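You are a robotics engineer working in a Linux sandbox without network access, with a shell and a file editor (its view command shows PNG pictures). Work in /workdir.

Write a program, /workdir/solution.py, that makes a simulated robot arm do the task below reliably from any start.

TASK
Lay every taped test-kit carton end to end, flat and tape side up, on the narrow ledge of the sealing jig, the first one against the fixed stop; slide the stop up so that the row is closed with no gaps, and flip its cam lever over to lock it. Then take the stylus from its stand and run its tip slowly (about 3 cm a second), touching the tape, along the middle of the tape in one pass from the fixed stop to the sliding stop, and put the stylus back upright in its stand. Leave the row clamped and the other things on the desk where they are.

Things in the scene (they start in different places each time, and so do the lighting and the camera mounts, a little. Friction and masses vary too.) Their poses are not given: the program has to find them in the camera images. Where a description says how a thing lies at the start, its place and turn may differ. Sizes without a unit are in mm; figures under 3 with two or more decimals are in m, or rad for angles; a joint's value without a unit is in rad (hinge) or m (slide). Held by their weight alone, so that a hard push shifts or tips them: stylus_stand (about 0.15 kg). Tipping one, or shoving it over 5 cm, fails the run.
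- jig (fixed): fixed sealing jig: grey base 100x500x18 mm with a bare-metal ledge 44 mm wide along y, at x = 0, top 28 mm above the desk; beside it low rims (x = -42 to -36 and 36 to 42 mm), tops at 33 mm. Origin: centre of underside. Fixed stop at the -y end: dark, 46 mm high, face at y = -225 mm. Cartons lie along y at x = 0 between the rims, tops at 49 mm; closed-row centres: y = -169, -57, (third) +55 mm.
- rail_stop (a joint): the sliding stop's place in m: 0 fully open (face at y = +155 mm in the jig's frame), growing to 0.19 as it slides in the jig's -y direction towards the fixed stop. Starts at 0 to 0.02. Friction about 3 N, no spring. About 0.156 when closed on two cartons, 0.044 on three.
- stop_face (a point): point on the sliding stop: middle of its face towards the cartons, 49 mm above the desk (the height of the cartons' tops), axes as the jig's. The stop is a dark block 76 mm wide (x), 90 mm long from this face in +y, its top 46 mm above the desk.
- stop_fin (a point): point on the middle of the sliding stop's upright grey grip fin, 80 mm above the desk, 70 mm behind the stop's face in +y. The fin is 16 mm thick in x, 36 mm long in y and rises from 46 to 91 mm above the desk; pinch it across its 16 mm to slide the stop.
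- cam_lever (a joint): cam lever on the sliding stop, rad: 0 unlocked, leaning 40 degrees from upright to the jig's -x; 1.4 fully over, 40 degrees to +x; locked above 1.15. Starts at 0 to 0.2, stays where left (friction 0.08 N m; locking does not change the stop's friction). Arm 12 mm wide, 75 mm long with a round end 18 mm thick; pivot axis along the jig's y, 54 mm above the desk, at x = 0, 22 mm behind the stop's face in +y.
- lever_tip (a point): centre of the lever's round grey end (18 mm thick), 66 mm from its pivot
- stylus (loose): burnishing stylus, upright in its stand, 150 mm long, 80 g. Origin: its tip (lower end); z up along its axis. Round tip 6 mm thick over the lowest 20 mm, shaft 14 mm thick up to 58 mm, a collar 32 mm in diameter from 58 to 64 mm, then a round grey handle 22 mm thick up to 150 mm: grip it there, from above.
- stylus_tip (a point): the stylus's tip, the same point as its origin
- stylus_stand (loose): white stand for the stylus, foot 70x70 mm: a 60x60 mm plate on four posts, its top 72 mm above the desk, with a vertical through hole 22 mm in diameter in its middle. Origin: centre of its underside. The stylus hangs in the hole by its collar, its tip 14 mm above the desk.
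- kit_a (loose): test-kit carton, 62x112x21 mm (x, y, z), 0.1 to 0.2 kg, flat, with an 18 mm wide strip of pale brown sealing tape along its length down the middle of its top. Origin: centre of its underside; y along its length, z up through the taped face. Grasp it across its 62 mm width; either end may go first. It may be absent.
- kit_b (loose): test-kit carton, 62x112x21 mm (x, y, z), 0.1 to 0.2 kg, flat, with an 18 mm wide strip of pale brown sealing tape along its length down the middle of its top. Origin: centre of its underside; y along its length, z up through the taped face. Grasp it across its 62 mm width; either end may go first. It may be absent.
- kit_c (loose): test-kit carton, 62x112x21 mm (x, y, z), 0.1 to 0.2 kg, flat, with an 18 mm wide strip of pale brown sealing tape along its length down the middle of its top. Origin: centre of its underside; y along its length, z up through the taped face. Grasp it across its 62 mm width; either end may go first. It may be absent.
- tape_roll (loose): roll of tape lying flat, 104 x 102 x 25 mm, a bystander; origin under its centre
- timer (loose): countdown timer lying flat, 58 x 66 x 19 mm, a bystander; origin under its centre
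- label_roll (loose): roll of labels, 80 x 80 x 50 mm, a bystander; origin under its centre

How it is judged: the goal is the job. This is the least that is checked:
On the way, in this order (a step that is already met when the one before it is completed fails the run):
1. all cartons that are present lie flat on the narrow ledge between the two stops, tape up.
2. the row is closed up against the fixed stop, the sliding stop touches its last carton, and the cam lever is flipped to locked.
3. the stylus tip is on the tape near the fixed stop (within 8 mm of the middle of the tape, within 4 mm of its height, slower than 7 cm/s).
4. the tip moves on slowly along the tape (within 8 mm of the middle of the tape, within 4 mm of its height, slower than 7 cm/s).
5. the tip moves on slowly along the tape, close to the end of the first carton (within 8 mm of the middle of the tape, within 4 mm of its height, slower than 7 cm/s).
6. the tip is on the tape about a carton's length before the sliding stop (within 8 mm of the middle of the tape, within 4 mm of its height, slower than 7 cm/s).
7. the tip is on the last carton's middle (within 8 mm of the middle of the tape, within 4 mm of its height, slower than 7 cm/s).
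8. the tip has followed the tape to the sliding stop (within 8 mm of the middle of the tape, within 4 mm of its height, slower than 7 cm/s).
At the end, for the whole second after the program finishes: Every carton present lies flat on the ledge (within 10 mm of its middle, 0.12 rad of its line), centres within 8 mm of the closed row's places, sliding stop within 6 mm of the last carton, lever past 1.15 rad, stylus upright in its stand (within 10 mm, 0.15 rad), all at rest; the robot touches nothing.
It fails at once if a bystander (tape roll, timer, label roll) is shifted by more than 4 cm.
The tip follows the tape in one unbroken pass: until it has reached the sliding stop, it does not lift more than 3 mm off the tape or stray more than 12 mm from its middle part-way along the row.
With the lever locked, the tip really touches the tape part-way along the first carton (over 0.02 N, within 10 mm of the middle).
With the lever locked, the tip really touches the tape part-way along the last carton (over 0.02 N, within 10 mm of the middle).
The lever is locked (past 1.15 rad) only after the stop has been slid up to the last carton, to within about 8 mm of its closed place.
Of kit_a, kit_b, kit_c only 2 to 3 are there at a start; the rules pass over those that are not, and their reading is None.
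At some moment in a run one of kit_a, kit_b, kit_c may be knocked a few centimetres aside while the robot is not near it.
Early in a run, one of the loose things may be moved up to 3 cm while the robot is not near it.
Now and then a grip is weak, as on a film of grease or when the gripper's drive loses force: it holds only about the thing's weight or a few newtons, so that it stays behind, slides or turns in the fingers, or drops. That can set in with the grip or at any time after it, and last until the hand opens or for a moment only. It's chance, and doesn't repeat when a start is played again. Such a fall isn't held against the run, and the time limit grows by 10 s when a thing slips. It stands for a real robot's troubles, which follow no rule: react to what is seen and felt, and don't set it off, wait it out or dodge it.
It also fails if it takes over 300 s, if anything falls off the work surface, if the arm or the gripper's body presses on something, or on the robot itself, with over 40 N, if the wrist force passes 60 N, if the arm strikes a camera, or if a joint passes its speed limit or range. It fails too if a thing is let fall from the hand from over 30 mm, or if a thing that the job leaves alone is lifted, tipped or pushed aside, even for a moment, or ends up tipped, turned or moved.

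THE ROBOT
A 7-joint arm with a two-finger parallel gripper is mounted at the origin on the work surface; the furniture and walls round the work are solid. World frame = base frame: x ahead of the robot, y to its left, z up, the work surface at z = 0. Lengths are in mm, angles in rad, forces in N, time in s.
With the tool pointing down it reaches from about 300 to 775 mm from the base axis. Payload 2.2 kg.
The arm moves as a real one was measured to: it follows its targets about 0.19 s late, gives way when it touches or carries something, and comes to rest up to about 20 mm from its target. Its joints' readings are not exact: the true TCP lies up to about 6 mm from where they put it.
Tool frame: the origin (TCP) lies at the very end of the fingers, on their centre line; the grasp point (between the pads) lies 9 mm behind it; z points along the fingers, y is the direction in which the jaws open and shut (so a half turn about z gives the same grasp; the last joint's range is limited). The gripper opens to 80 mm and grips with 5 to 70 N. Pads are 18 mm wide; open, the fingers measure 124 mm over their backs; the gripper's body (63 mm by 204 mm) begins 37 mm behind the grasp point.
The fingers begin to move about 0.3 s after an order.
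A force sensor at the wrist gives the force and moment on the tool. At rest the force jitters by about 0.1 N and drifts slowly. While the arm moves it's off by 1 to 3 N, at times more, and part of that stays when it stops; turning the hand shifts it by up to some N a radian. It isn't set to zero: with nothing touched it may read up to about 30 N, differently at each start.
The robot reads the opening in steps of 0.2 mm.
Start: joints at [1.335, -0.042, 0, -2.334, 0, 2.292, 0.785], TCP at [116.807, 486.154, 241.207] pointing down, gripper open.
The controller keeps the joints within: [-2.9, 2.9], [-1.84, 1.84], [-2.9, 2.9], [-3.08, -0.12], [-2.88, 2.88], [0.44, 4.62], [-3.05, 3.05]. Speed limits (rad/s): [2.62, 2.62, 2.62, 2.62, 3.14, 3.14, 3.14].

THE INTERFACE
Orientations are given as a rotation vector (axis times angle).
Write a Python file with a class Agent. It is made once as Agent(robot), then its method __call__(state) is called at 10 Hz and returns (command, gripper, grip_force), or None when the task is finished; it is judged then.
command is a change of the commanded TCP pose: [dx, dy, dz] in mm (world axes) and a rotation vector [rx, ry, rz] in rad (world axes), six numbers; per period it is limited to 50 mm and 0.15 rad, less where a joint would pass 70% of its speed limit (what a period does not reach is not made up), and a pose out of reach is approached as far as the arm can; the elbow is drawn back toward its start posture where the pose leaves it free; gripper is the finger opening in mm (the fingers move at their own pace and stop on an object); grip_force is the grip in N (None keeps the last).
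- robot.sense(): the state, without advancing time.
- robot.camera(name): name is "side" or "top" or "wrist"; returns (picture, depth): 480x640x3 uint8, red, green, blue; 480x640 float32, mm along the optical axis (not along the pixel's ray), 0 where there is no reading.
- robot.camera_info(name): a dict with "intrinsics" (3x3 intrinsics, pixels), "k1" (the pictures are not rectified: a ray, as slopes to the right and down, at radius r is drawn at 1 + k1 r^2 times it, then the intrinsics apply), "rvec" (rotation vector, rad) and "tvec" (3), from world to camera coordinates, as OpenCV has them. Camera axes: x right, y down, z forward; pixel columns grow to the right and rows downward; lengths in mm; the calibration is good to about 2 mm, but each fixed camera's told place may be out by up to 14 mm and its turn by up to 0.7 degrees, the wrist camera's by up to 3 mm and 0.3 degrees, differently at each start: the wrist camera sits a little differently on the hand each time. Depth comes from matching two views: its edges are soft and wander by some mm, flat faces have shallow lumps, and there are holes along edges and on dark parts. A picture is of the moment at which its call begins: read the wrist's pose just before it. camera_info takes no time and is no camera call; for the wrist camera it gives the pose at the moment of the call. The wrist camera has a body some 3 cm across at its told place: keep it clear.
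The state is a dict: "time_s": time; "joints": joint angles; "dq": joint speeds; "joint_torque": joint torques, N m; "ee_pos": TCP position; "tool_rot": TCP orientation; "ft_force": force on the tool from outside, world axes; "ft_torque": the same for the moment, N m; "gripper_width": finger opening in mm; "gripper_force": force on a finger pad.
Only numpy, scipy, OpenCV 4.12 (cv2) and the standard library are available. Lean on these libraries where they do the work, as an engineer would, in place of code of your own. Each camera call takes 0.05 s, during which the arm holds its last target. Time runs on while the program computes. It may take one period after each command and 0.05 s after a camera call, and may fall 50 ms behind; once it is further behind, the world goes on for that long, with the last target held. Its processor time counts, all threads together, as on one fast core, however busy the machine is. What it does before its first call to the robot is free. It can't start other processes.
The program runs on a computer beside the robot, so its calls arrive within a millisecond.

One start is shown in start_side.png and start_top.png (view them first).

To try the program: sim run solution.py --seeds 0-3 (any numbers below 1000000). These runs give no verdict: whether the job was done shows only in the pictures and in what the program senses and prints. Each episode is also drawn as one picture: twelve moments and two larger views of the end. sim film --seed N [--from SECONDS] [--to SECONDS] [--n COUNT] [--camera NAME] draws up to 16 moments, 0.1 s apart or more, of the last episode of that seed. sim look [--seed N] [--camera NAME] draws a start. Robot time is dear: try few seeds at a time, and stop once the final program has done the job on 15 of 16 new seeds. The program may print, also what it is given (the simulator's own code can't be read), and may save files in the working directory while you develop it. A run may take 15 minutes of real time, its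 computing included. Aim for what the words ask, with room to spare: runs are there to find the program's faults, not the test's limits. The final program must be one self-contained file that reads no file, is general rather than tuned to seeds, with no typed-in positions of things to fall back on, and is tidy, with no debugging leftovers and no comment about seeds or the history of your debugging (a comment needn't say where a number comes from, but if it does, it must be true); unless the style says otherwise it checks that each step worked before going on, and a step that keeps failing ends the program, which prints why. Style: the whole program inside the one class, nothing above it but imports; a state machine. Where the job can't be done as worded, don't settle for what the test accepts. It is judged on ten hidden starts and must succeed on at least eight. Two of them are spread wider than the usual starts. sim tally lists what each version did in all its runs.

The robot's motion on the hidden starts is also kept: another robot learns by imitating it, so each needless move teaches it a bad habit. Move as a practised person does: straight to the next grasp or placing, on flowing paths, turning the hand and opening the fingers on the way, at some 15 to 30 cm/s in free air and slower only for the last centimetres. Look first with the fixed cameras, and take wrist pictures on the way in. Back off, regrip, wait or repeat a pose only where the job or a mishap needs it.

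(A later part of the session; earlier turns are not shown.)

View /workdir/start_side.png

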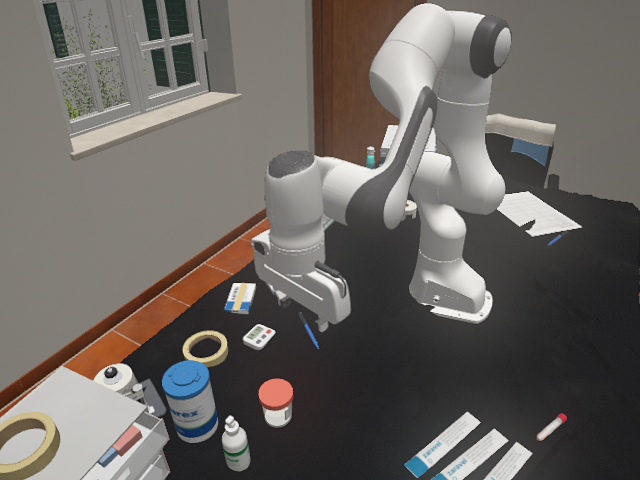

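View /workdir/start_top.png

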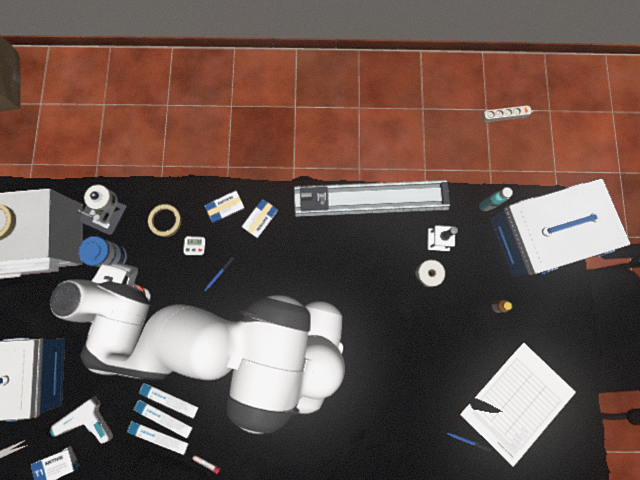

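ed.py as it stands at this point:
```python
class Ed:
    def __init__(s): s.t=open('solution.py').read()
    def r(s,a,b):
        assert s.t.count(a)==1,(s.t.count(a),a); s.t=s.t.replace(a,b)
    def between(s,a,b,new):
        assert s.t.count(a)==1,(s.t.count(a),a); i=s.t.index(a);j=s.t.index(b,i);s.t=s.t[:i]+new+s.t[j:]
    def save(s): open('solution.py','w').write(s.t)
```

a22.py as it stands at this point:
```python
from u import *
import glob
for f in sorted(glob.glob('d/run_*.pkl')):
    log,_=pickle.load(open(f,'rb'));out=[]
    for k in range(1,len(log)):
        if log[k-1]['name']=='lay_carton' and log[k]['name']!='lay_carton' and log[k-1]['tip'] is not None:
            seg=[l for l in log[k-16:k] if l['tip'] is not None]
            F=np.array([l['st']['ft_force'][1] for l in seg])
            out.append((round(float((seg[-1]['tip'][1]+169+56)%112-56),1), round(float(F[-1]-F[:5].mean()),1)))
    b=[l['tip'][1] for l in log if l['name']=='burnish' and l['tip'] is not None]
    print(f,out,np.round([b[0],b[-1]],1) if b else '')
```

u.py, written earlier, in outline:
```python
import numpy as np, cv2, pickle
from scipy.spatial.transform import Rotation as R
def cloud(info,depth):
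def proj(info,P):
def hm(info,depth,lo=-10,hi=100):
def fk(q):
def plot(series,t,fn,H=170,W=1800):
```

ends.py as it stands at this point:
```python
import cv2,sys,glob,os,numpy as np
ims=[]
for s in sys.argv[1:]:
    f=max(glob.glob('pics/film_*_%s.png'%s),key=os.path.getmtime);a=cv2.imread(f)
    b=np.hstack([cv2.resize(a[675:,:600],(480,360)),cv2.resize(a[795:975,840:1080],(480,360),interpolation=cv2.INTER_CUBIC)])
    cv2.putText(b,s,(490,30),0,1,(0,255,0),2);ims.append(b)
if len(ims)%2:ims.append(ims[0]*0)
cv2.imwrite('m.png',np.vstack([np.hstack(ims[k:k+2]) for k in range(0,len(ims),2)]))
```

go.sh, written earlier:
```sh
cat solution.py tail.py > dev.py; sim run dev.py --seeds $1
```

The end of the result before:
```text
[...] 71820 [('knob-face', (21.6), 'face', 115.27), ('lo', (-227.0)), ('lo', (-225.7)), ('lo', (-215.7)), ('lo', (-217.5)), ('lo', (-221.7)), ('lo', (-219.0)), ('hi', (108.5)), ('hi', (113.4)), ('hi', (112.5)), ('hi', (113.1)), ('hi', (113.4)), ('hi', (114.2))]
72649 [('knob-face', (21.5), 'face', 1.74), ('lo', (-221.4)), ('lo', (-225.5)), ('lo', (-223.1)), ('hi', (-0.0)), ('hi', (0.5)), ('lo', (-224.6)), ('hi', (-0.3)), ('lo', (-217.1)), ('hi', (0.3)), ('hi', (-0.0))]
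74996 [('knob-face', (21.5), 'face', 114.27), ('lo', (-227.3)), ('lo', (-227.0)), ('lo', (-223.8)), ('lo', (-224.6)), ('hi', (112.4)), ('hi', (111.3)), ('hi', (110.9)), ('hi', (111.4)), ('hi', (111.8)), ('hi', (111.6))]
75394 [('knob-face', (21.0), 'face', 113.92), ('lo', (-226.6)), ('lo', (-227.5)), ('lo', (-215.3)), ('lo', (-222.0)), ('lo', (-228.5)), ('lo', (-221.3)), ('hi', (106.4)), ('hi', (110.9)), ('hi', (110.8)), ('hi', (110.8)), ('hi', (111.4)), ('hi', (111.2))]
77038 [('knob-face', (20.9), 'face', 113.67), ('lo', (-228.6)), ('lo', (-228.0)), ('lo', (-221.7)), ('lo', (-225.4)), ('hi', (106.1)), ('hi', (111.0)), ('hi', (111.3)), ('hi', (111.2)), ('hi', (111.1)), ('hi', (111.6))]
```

```bash
cd /workdir && cp solution.py v25.py && python3 - <<'E'
from ed import *
e=Ed()
e.r("self.gap = 5.0  ","self.gap = 8.0  ")
e.r("30.0, 2.0, 6.0","30.0, 2.0, 5.0")
e.r('''        gap = self.gap + (0 if self.end_seen or self.placed else 9)
        if final:
            gap = self.FIXED_FACE + self.placed * self.LENGTH - self.row_end - gap / 3
        room = self.faces[0] - self.row_end - self.LENGTH - 3
''','''        room = self.faces[0] - self.row_end - self.LENGTH - 3
        gap = min(self.gap + (0 if self.end_seen or self.placed else 8), max(room, 4))
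        if final:
            gap = self.FIXED_FACE + self.placed * self.LENGTH - self.row_end - gap / 4
''')
e.r('''        laid = yield from self.release(78)
        self.row_end = max(self.to_jig(laid)[1] + self.LENGTH / 2,
                           self.FIXED_FACE + (self.placed + 1) * self.LENGTH)
        self.placed += 1
''','''        self.opening = 78.0
        yield from self.wait(2)                   # the fingers have yet to move
        self.placed += 1
        self.row_end = max(self.to_jig(self.held_point())[1] + self.LENGTH / 2,
                           self.FIXED_FACE + self.placed * self.LENGTH)
        yield from self.release(78)
''')
e.r('''until they have parted by `gain`; returns where the thing was left."""''','''until they have parted by `gain`."""''')
e.r('''        left = None if self.held is None else self.held_point()
        self.held = None
        self.adapt[:] = 1
        return left
''','''        self.held = None
        self.adapt[:] = 1
''')
e.r('''        if seen and firm and abs(self.faces[0] - closed - 3) < 4:
            self.faces = [closed]
''','''        if seen and firm and abs(self.faces[0] - closed - 1) < 8:
            # The closed row gauges the jig's place along its length.
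            self.jig[:3] = self.to_world([0, self.faces[0] - closed, 0])
            self.faces = [closed]
''')
e.r("np.percentile(y[fin], 99) - 17.5 - self.FIN_Y","np.percentile(y[fin], 99) - 19 - self.FIN_Y")
e.r("face + self.FIN_Y + 3, 73","face + self.FIN_Y + 4, 73")
e.save()
E
sh go.sh 110 | tee /tmp/o.txt; set -- $(grep -o 'key [0-9]*' /tmp/o.txt | cut -d' ' -f2); grep "==\|measure_stop\|lever_angle" d/ev_$1.txt | cut -c1-170; python3 a22.py | grep $1
```

```text
seed 110: ran (48.36 s, 0.06 s of it while the program computed)
  peaks (forces smoothed over 0.04 s; joint_speed as a share of its limit): {'wrist_N': 14.18, 'joint_speed': 0.61}
  printed:
    Done: 2 cartons clamped and burnished.
    key 68624
seed 110 drawn, picture: /workdir/pics/film_32_110.png
1 run
0.00 == start pose [116.74 485.81 238.32   1.33] err [0. 0. 0.] row_end -225.0
0.00 == pick_carton pose [116.74 485.81 238.32   1.33] err [0. 0. 0.] row_end -225.0
4.96 == choose_place pose [439.41 302.55  11.13   2.65] err [-0.52  3.27 -0.22] row_end -225.0
4.96 == carry_carton pose [439.41 302.55  11.13   2.65] err [-0.52  3.27 -0.22] row_end -225.0
8.21 == lay_carton pose [ 484.75 -341.89   63.11    1.56] err [2.55 0.73 1.56] row_end -225.0
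9.81 == find_carton pose [ 482.7  -348.91   40.05    1.57] err [0.56 3.71 2.  ] row_end -109.8
9.81 == pick_carton pose [ 482.7  -348.91   40.05    1.57] err [0.56 3.71 2.  ] row_end -109.8
14.16 == choose_place pose [408.7  154.07  10.19   1.02] err [ 0.44 -0.32 -0.53] row_end -109.8
14.16 == carry_carton pose [408.7  154.07  10.19   1.02] err [ 0.44 -0.32 -0.53] row_end -109.8
16.56 == lay_carton pose [ 482.54 -230.61   61.25    1.56] err [-2.68 -1.43 -0.03] row_end -109.8
18.26 == find_carton pose [ 486.91 -235.49   39.67    1.55] err [1.81 6.86 1.89] row_end 6.1
18.26 == grip_fin pose [ 486.91 -235.49   39.67    1.55] err [1.81 6.86 1.89] row_end 6.1
   19.71 #17 measure_stop 4ms (True, ([141.83]))
   19.96 #18 measure_stop 4ms (True, ([142.76]))
21.41 == slide_stop pose [487.1   33.78  73.03   1.56] err [-0.08 -0.11 -1.36] row_end 6.1
   23.46 #20 measure_stop 3ms (True, ([4.75]))
23.46 == flip_lever pose [ 486.57 -105.33   73.11    1.57] err [0. 0. 0.] row_end 6.1
27.81 == check_lever pose [ 557.53 -157.25  118.12    1.56] err [ 10.28  -0.67 -32.95] row_end 6.1
   27.81 #21 lever_angle 3ms 1.3640386709966592
27.81 == pick_stylus pose [ 557.53 -157.25  118.12    1.56] err [ 10.28  -0.67 -32.95] row_end 6.1
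31.46 == draw_stylus pose [ 364.36 -331.39  132.68    1.57] err [-0.18  0.5  -0.65] row_end 6.1
32.56 == touch_tape pose [ 364.77 -332.13  196.65    1.56] err [  0.23  -0.24 -14.68] row_end 6.1
34.71 == burnish pose [ 483.33 -396.02  167.7     1.56] err [ 0.11 -0.27  1.59] row_end 6.1
42.46 == return_stylus pose [ 486.4  -181.63  167.27    1.56] err [0. 0. 0.] row_end 6.1
46.21 == finish pose [ 364.46 -331.23  132.62    1.56] err [ 0.23 -0.25 -0.65] row_end 6.1
d/run_68624.pkl [(3.2, 2.1), (7.1, 4.5)] [-220.5   -9.2]
```

```bash
cd /workdir && python3 - <<'E'
from ed import *
e=Ed()
e.r("        self.count = self.placed = 0\n","        self.count, self.placed = 2, 0            # there are two cartons at least\n")
e.r('''        if self.jig is None or self.stand is None or not self.loose:
            yield
            return self.retry(self.start, "the jig, the stand or the cartons are not in sight")
        self.calibrate_mount(self.look())
        return self.pick_carton
''','''        if self.jig is None or self.stand is None:
            yield
            return self.retry(self.start, "the jig or the stand is not in sight")
        self.calibrate_mount(self.look())
        return self.pick_carton if self.loose else self.look_round
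''')
e.save()
E
python3 - <<'E'
import sys; sys.path.insert(0,'/workdir')
import os; os.chdir('/workdir')
from u import *
log,_=pickle.load(open('d/run_68624.pkl','rb'))
for l in log:
    t=l['st']['time_s']
    if 34.3<t<35.3 or 42.0<t<43.1: print(round(t,2),l['name'],l['tip'].round(1),l['st']['ft_force'].round(1))
E
awk 'length>120' solution.py; sim run solution.py --seeds 112-115 | grep -v drawn; python3 ends.py 112 113 114 115
```

View /workdir/m.png

```text
34.31 touch_tape [  -1.2 -219.8   59.3] [-3.4  0.  -2.3]
34.41 touch_tape [  -1.  -219.9   55.4] [-3.7 -0.5 -1.7]
34.51 touch_tape [  -0.9 -220.1   52.1] [-2.5 -0.1 -1.7]
34.61 touch_tape [  -0.9 -220.2   49.7] [-3.2  0.1 -1.2]
34.71 burnish [  -0.6 -220.5   49.3] [-3.8  0.3  1.2]
34.81 burnish [  -0.6 -220.5   49.3] [-3.5  0.3  0.8]
34.91 burnish [  -0.6 -220.4   49.4] [-3.4 -0.1  0.9]
35.01 burnish [  -0.6 -219.5   49.4] [-3.5 -0.9 -0.5]
35.11 burnish [  -0.1 -217.3   49.4] [-3.5 -1.  -0.2]
35.21 burnish [   0.7 -213.5   49.3] [-4.  -0.5 -0.8]
42.01 burnish [  0.5 -19.9  48.8] [-3.  -1.3 -0.1]
42.11 burnish [  0.5 -16.8  48.8] [-2.7 -1.6 -0.1]
42.21 burnish [  0.8 -13.6  48.7] [-3.3 -1.3  0.1]
42.36 burnish [ 0.8 -9.2 48.7] [-2.9 -1.3 -0.6]
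42.46 return_stylus [ 0.7 -6.8 48.7] [-3.  -1.3 -0.4]
42.56 return_stylus [ 0.7 -5.1 48.9] [-3.  -0.5 -2.1]
42.66 return_stylus [ 0.8 -4.5 52.8] [-2.6  0.8 -3.9]
42.76 return_stylus [-0.3 -4.7 64.2] [-3.3 -0.4 -2.3]
42.86 return_stylus [-0.6 -5.1 78.4] [-3.3 -0.4 -2.1]
42.96 return_stylus [-2.5 -7.5 88.7] [-2.9  2.  -0.1]
43.06 return_stylus [ -7.3 -15.2  94. ] [-1.8  0.8 -0. ]
seed 112: ran (63.33 s, 0.08 s of it while the program computed)
  peaks (forces smoothed over 0.04 s; joint_speed as a share of its limit): {'wrist_N': 13.77, 'joint_speed': 0.38}
  printed:
    38.4 s: the stylus is slipping; trying again.
    Done: 3 cartons clamped and burnished.
seed 113: ran (49.35 s)
  peaks (forces smoothed over 0.04 s; joint_speed as a share of its limit): {'wrist_N': 12.9, 'joint_speed': 0.37}
  printed:
    Done: 2 cartons clamped and burnished.
seed 114: ran (47.47 s, 0.07 s of it while the program computed)
  peaks (forces smoothed over 0.04 s; joint_speed as a share of its limit): {'wrist_N': 13.42, 'joint_speed': 0.56}
  printed:
    Done: 2 cartons clamped and burnished.
seed 115: ran (59.48 s, 0.08 s of it while the program computed)
  peaks (forces smoothed over 0.04 s; joint_speed as a share of its limit): {'wrist_N': 13.58, 'joint_speed': 0.41}
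  printed:
    Done: 3 cartons clamped and burnished.
4 run
```

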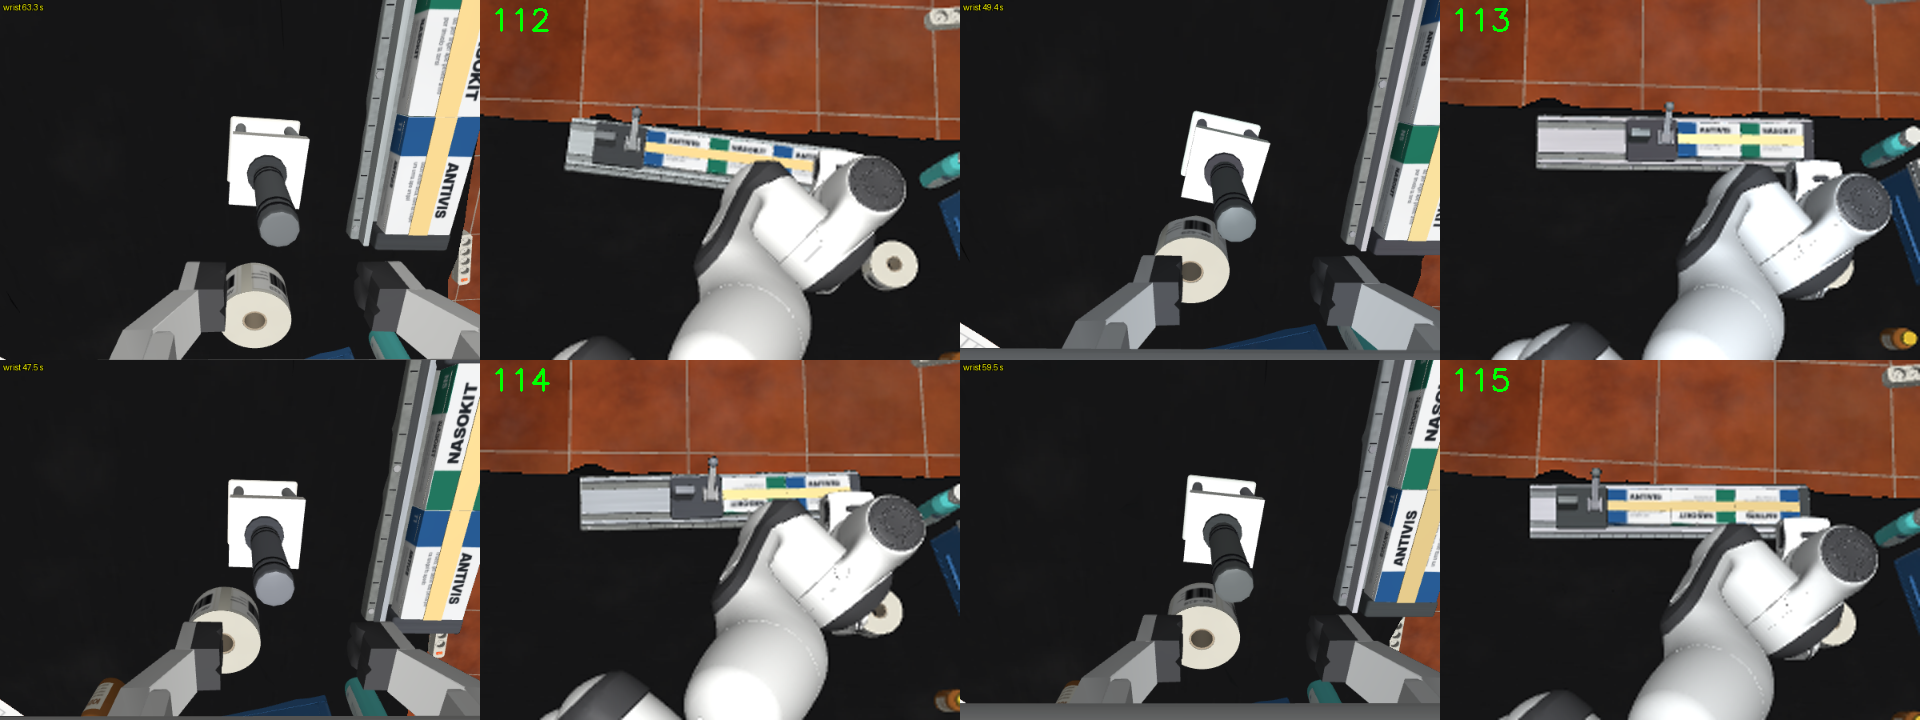

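```bash
cd /workdir && python3 - <<'E'
from u import *
import glob
for f in sorted(glob.glob('d/run_*.pkl')):
    log,_=pickle.load(open(f,'rb'))
    for k in range(1,len(log)):
        if log[k]['name']=='draw_stylus' and log[k-1]['name']!='draw_stylus':
            print(f,[round(l['st']['gripper_force']) for l in log[k-3:k+14]])
E
sim film --seed 112 --from 37.5 --to 42.5 --n 12 --camera wrist
```

```text
d/run_68273.pkl [0, 0, 70, 39, 20, 19, 19, 19, 19, 19, 19, 19, 19, 19, 19, 19, 19]
d/run_68624.pkl [0, 0, 70, 70, 70, 70, 70, 70, 70, 70, 70, 70, 70, 70, 70, 70, 70]
d/run_69166.pkl [0, 0, 70, 70, 70, 70, 70, 70, 70, 70, 70, 70, 70, 70, 70, 70, 70]
d/run_71338.pkl [0, 0, 70, 70, 70, 70, 70, 70, 70, 70, 70, 70, 70, 70, 70, 70, 70]
d/run_71793.pkl [0, 0, 70, 70, 70, 70, 70, 70, 70, 70, 70, 70, 70, 70, 70, 70, 70]
d/run_71815.pkl [0, 0, 70, 70, 70, 70, 70, 70, 70, 70, 70, 70, 70, 70, 70, 70, 70]
d/run_71820.pkl [0, 0, 70, 70, 70, 70, 70, 70, 70, 70, 70, 70, 70, 70, 70, 70, 70]
d/run_72649.pkl [0, 0, 70, 70, 70, 70, 70, 70, 70, 70, 70, 70, 70, 70, 70, 70, 70]
d/run_74996.pkl [0, 0, 70, 70, 70, 70, 70, 70, 70, 70, 70, 70, 70, 70, 70, 70, 70]
d/run_75394.pkl [0, 0, 70, 70, 5, 5, 70, 70, 70, 0, 0, 0, 0, 0, 0, 0, 0]
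d/run_75394.pkl [0, 0, 70, 70, 70, 70, 70, 70, 70, 70, 70, 70, 70, 70, 70, 70, 70]
d/run_77038.pkl [0, 0, 70, 70, 70, 70, 70, 70, 70, 70, 70, 70, 70, 70, 70, 70, 70]
picture: /workdir/pics/part_1_112.png
```

```bash
cd /workdir && sim run solution.py --seeds 116-119 | grep -v drawn; python3 ends.py 116 117 118 119
```

View /workdir/m.png

```text
seed 116: ran (59.93 s, 0.07 s of it while the program computed)
  peaks (forces smoothed over 0.04 s; joint_speed as a share of its limit): {'wrist_N': 13.73, 'joint_speed': 0.43}
  printed:
    Done: 3 cartons clamped and burnished.
seed 117: ran (65.18 s, 0.08 s of it while the program computed)
  peaks (forces smoothed over 0.04 s; joint_speed as a share of its limit): {'wrist_N': 12.73, 'joint_speed': 0.34}
  printed:
    39.5 s: the stylus is slipping; trying again.
    Done: 3 cartons clamped and burnished.
seed 118: ran (59.89 s, 0.09 s of it while the program computed)
  peaks (forces smoothed over 0.04 s; joint_speed as a share of its limit): {'wrist_N': 12.84, 'joint_speed': 0.35}
  printed:
    Done: 3 cartons clamped and burnished.
seed 119: ran (60.09 s, 0.09 s of it while the program computed)
  peaks (forces smoothed over 0.04 s; joint_speed as a share of its limit): {'wrist_N': 12.72, 'joint_speed': 0.35}
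  printed:
    Done: 3 cartons clamped and burnished.
4 run
```

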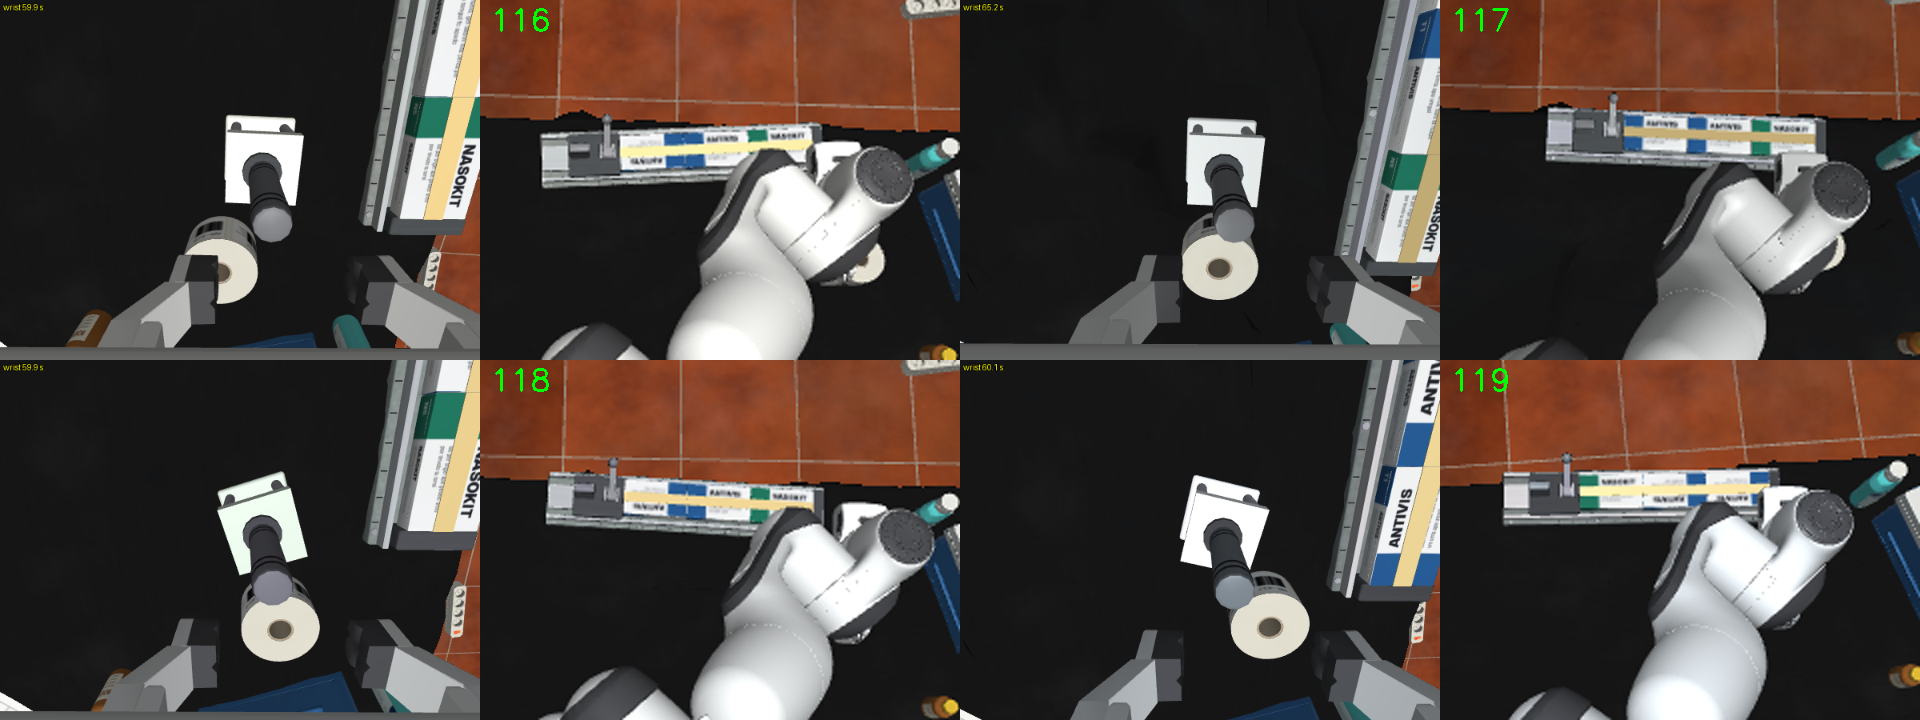

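```bash
cd /workdir && sim run solution.py --seeds 120-123 | grep -v drawn; python3 ends.py 120 121 122 123
```

View /workdir/m.png

```text
seed 120: ran (58.82 s, 0.07 s of it while the program computed)
  peaks (forces smoothed over 0.04 s; joint_speed as a share of its limit): {'wrist_N': 13.51, 'joint_speed': 0.37}
  printed:
    4.2 s: the carton slipped from the fingers; trying again.
    35.5 s: the stylus is slipping; trying again.
    38.5 s: the stylus is slipping; trying again.
    Done: 2 cartons clamped and burnished.
seed 121: ran (62.02 s, 0.07 s of it while the program computed)
  peaks (forces smoothed over 0.04 s; joint_speed as a share of its limit): {'wrist_N': 13.62, 'joint_speed': 0.5}
  printed:
    Done: 3 cartons clamped and burnished.
seed 122: ran (47.17 s, 0.07 s of it while the program computed)
  peaks (forces smoothed over 0.04 s; joint_speed as a share of its limit): {'wrist_N': 12.99, 'joint_speed': 0.55}
  printed:
    Done: 2 cartons clamped and burnished.
seed 123: ran (48.78 s, 0.07 s of it while the program computed)
  peaks (forces smoothed over 0.04 s; joint_speed as a share of its limit): {'wrist_N': 13.4, 'joint_speed': 0.32}
  printed:
    Done: 2 cartons clamped and burnished.
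4 run
```

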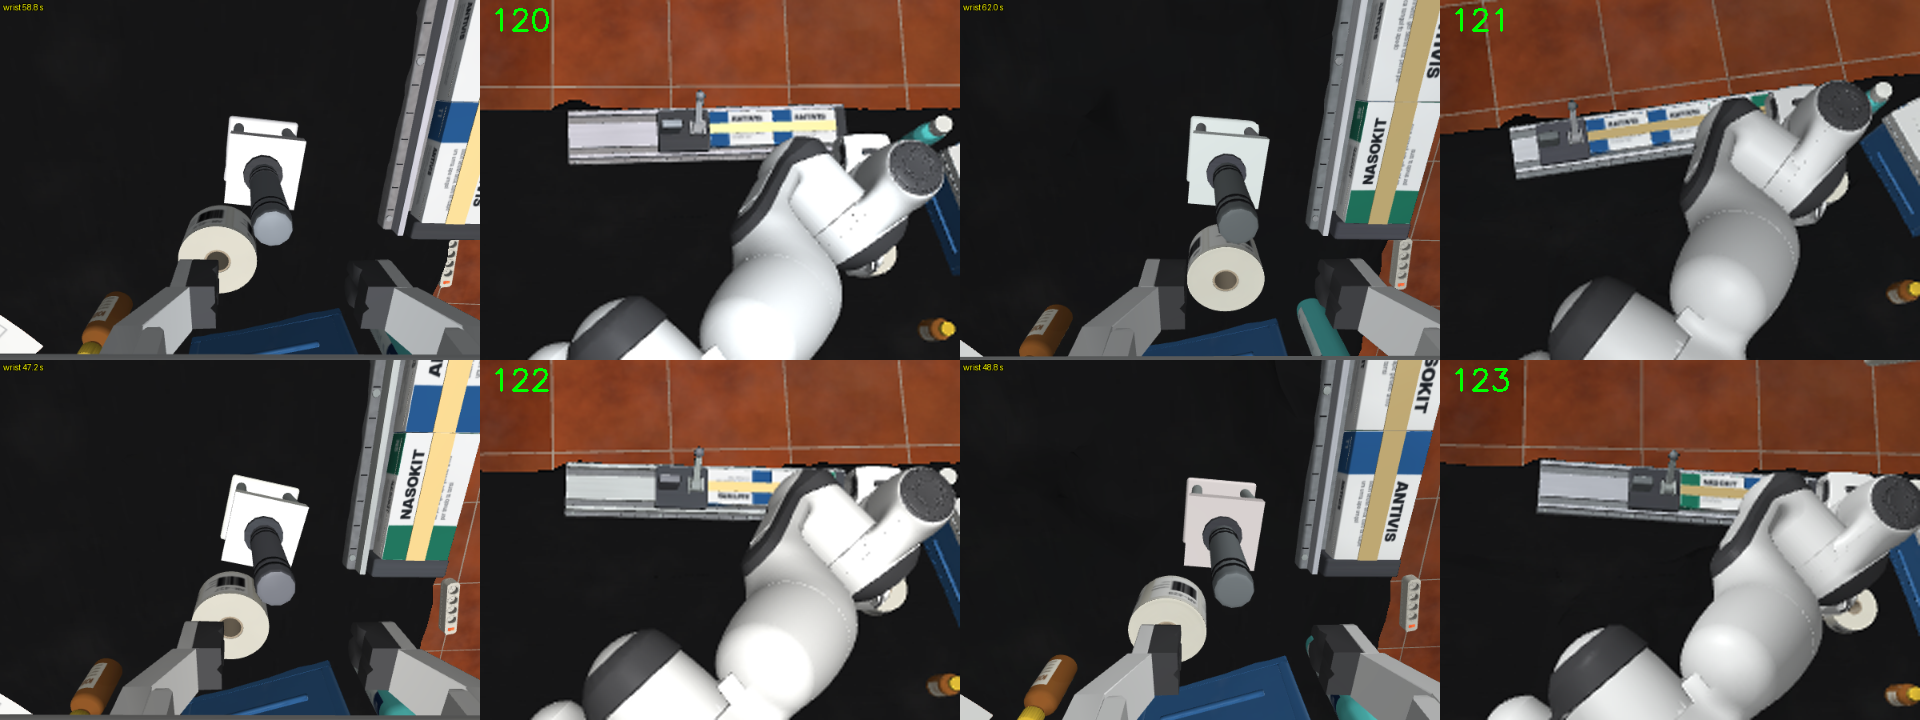

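```bash
cd /workdir && sim run solution.py --seeds 124-127 | grep -v drawn; python3 ends.py 124 125 126 127; sim tally | tail -9
```

View /workdir/m.png

```text
seed 124: ran (63.64 s, 0.09 s of it while the program computed)
  peaks (forces smoothed over 0.04 s; joint_speed as a share of its limit): {'wrist_N': 13.65, 'joint_speed': 0.53}
  printed:
    3.9 s: the carton slipped from the fingers; trying again.
    Done: 3 cartons clamped and burnished.
seed 125: ran (58.73 s, 0.08 s of it while the program computed)
  peaks (forces smoothed over 0.04 s; joint_speed as a share of its limit): {'wrist_N': 13.53, 'joint_speed': 0.3}
  printed:
    Done: 3 cartons clamped and burnished.
seed 126: ran (58.79 s, 0.09 s of it while the program computed)
  peaks (forces smoothed over 0.04 s; joint_speed as a share of its limit): {'wrist_N': 13.94, 'joint_speed': 0.31}
  printed:
    Done: 3 cartons clamped and burnished.
seed 127: ran (60.01 s, 0.11 s of it while the program computed)
  peaks (forces smoothed over 0.04 s; joint_speed as a share of its limit): {'wrist_N': 13.67, 'joint_speed': 0.35}
  printed:
    Done: 3 cartons clamped and burnished.
4 run
version 10, dev.py: 1 runs, on seeds 21; peak wrist force 7 N, highest fall 0 mm, largest shift of a thing to be left alone 0 mm
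version 11, dev.py: 1 runs, on seeds 21; peak wrist force 14 N, highest fall 1 mm, largest shift of a thing to be left alone 0 mm
version 12, solution.py: 4 runs, on seeds 100-103; peak wrist force 15 N, highest fall 0 mm, largest shift of a thing to be left alone 0 mm
version 13, dev.py: 1 runs, on seeds 102; peak wrist force 8 N, highest fall 0 mm, largest shift of a thing to be left alone 0 mm
version 14, dev.py: 1 runs, on seeds 102; peak wrist force 14 N, highest fall 0 mm, largest shift of a thing to be left alone 0 mm
version 15, solution.py: 8 runs, on seeds 104-111; peak wrist force 16 N, highest fall 2 mm, largest shift of a thing to be left alone 0 mm
version 16, dev.py: 2 runs, on seeds 110-111; peak wrist force 16 N, highest fall 0 mm, largest shift of a thing to be left alone 0 mm
version 17, dev.py: 1 runs, on seeds 110; peak wrist force 14 N, highest fall 0 mm, largest shift of a thing to be left alone 0 mm
version 18, solution.py as it stands: 16 runs, on seeds 112-127; peak wrist force 14 N, highest fall 4 mm, largest shift of a thing to be left alone 0 mm
```

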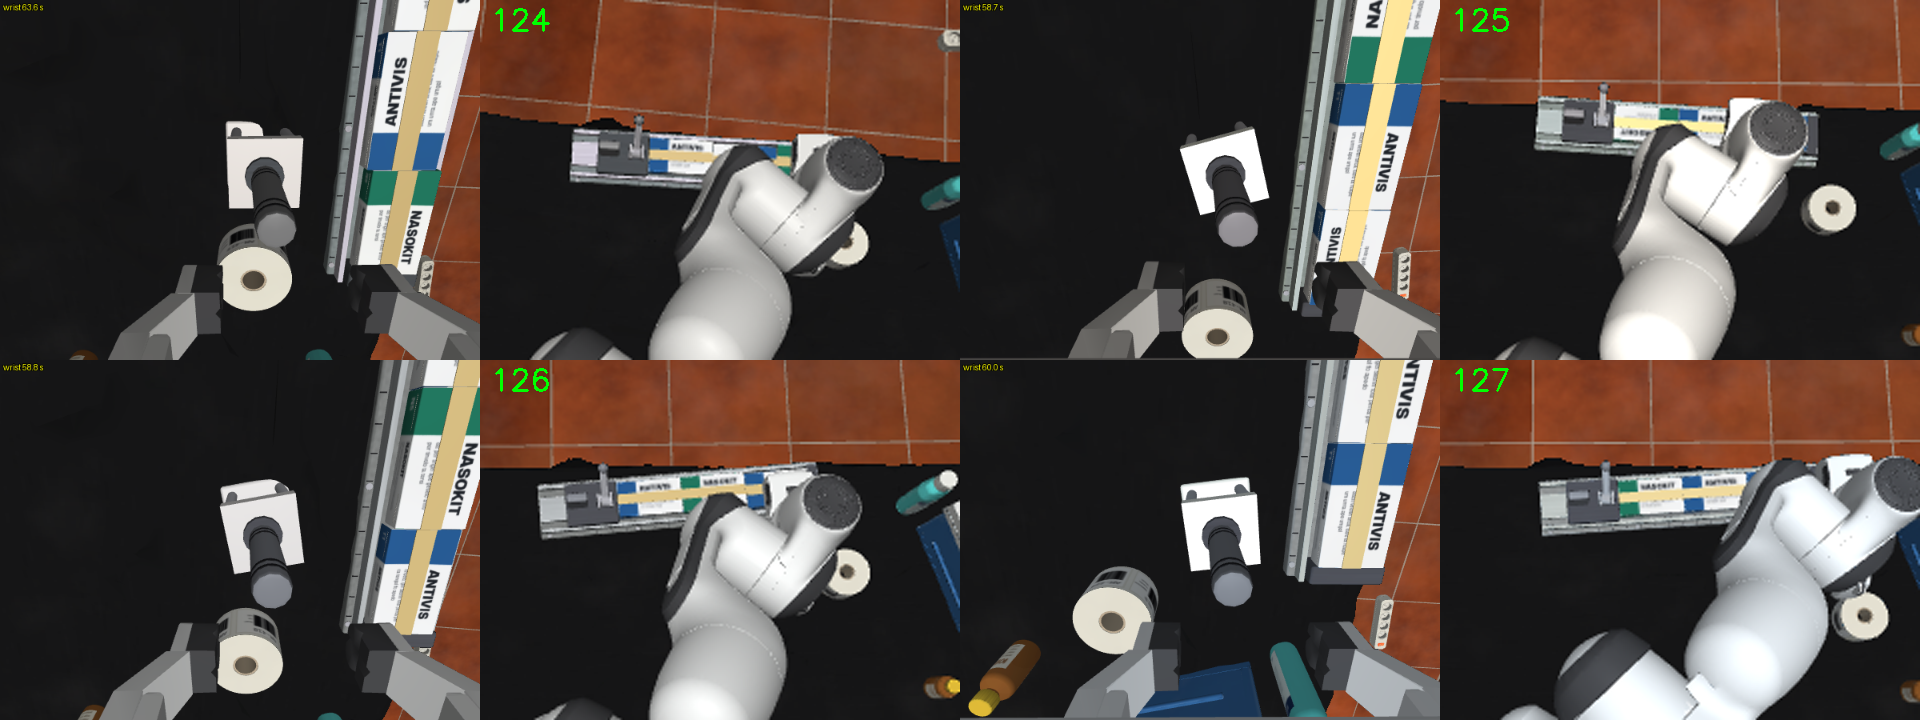

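```bash
cd /workdir && python3 - <<'E'
import ast
s=open('solution.py').read();t=ast.parse(s)
print([type(n).__name__ for n in t.body])
c=t.body[-1]
print('unused:',[f.name for f in c.body if isinstance(f,ast.FunctionDef) and 'self.'+f.name not in s])
E
grep -n -i "seed\|debug\|open(\|pickle\|todo" solution.py; grep -c "print(" solution.py; sim tally | tail -1
```

```text
['Import', 'Import', 'ImportFrom', 'ImportFrom', 'Import', 'Import', 'ImportFrom', 'ImportFrom', 'ClassDef']
unused: ['__init__', '__call__']
3
version 18, solution.py as it stands: 16 runs, on seeds 112-127; peak wrist force 14 N, highest fall 4 mm, largest shift of a thing to be left alone 0 mm
```

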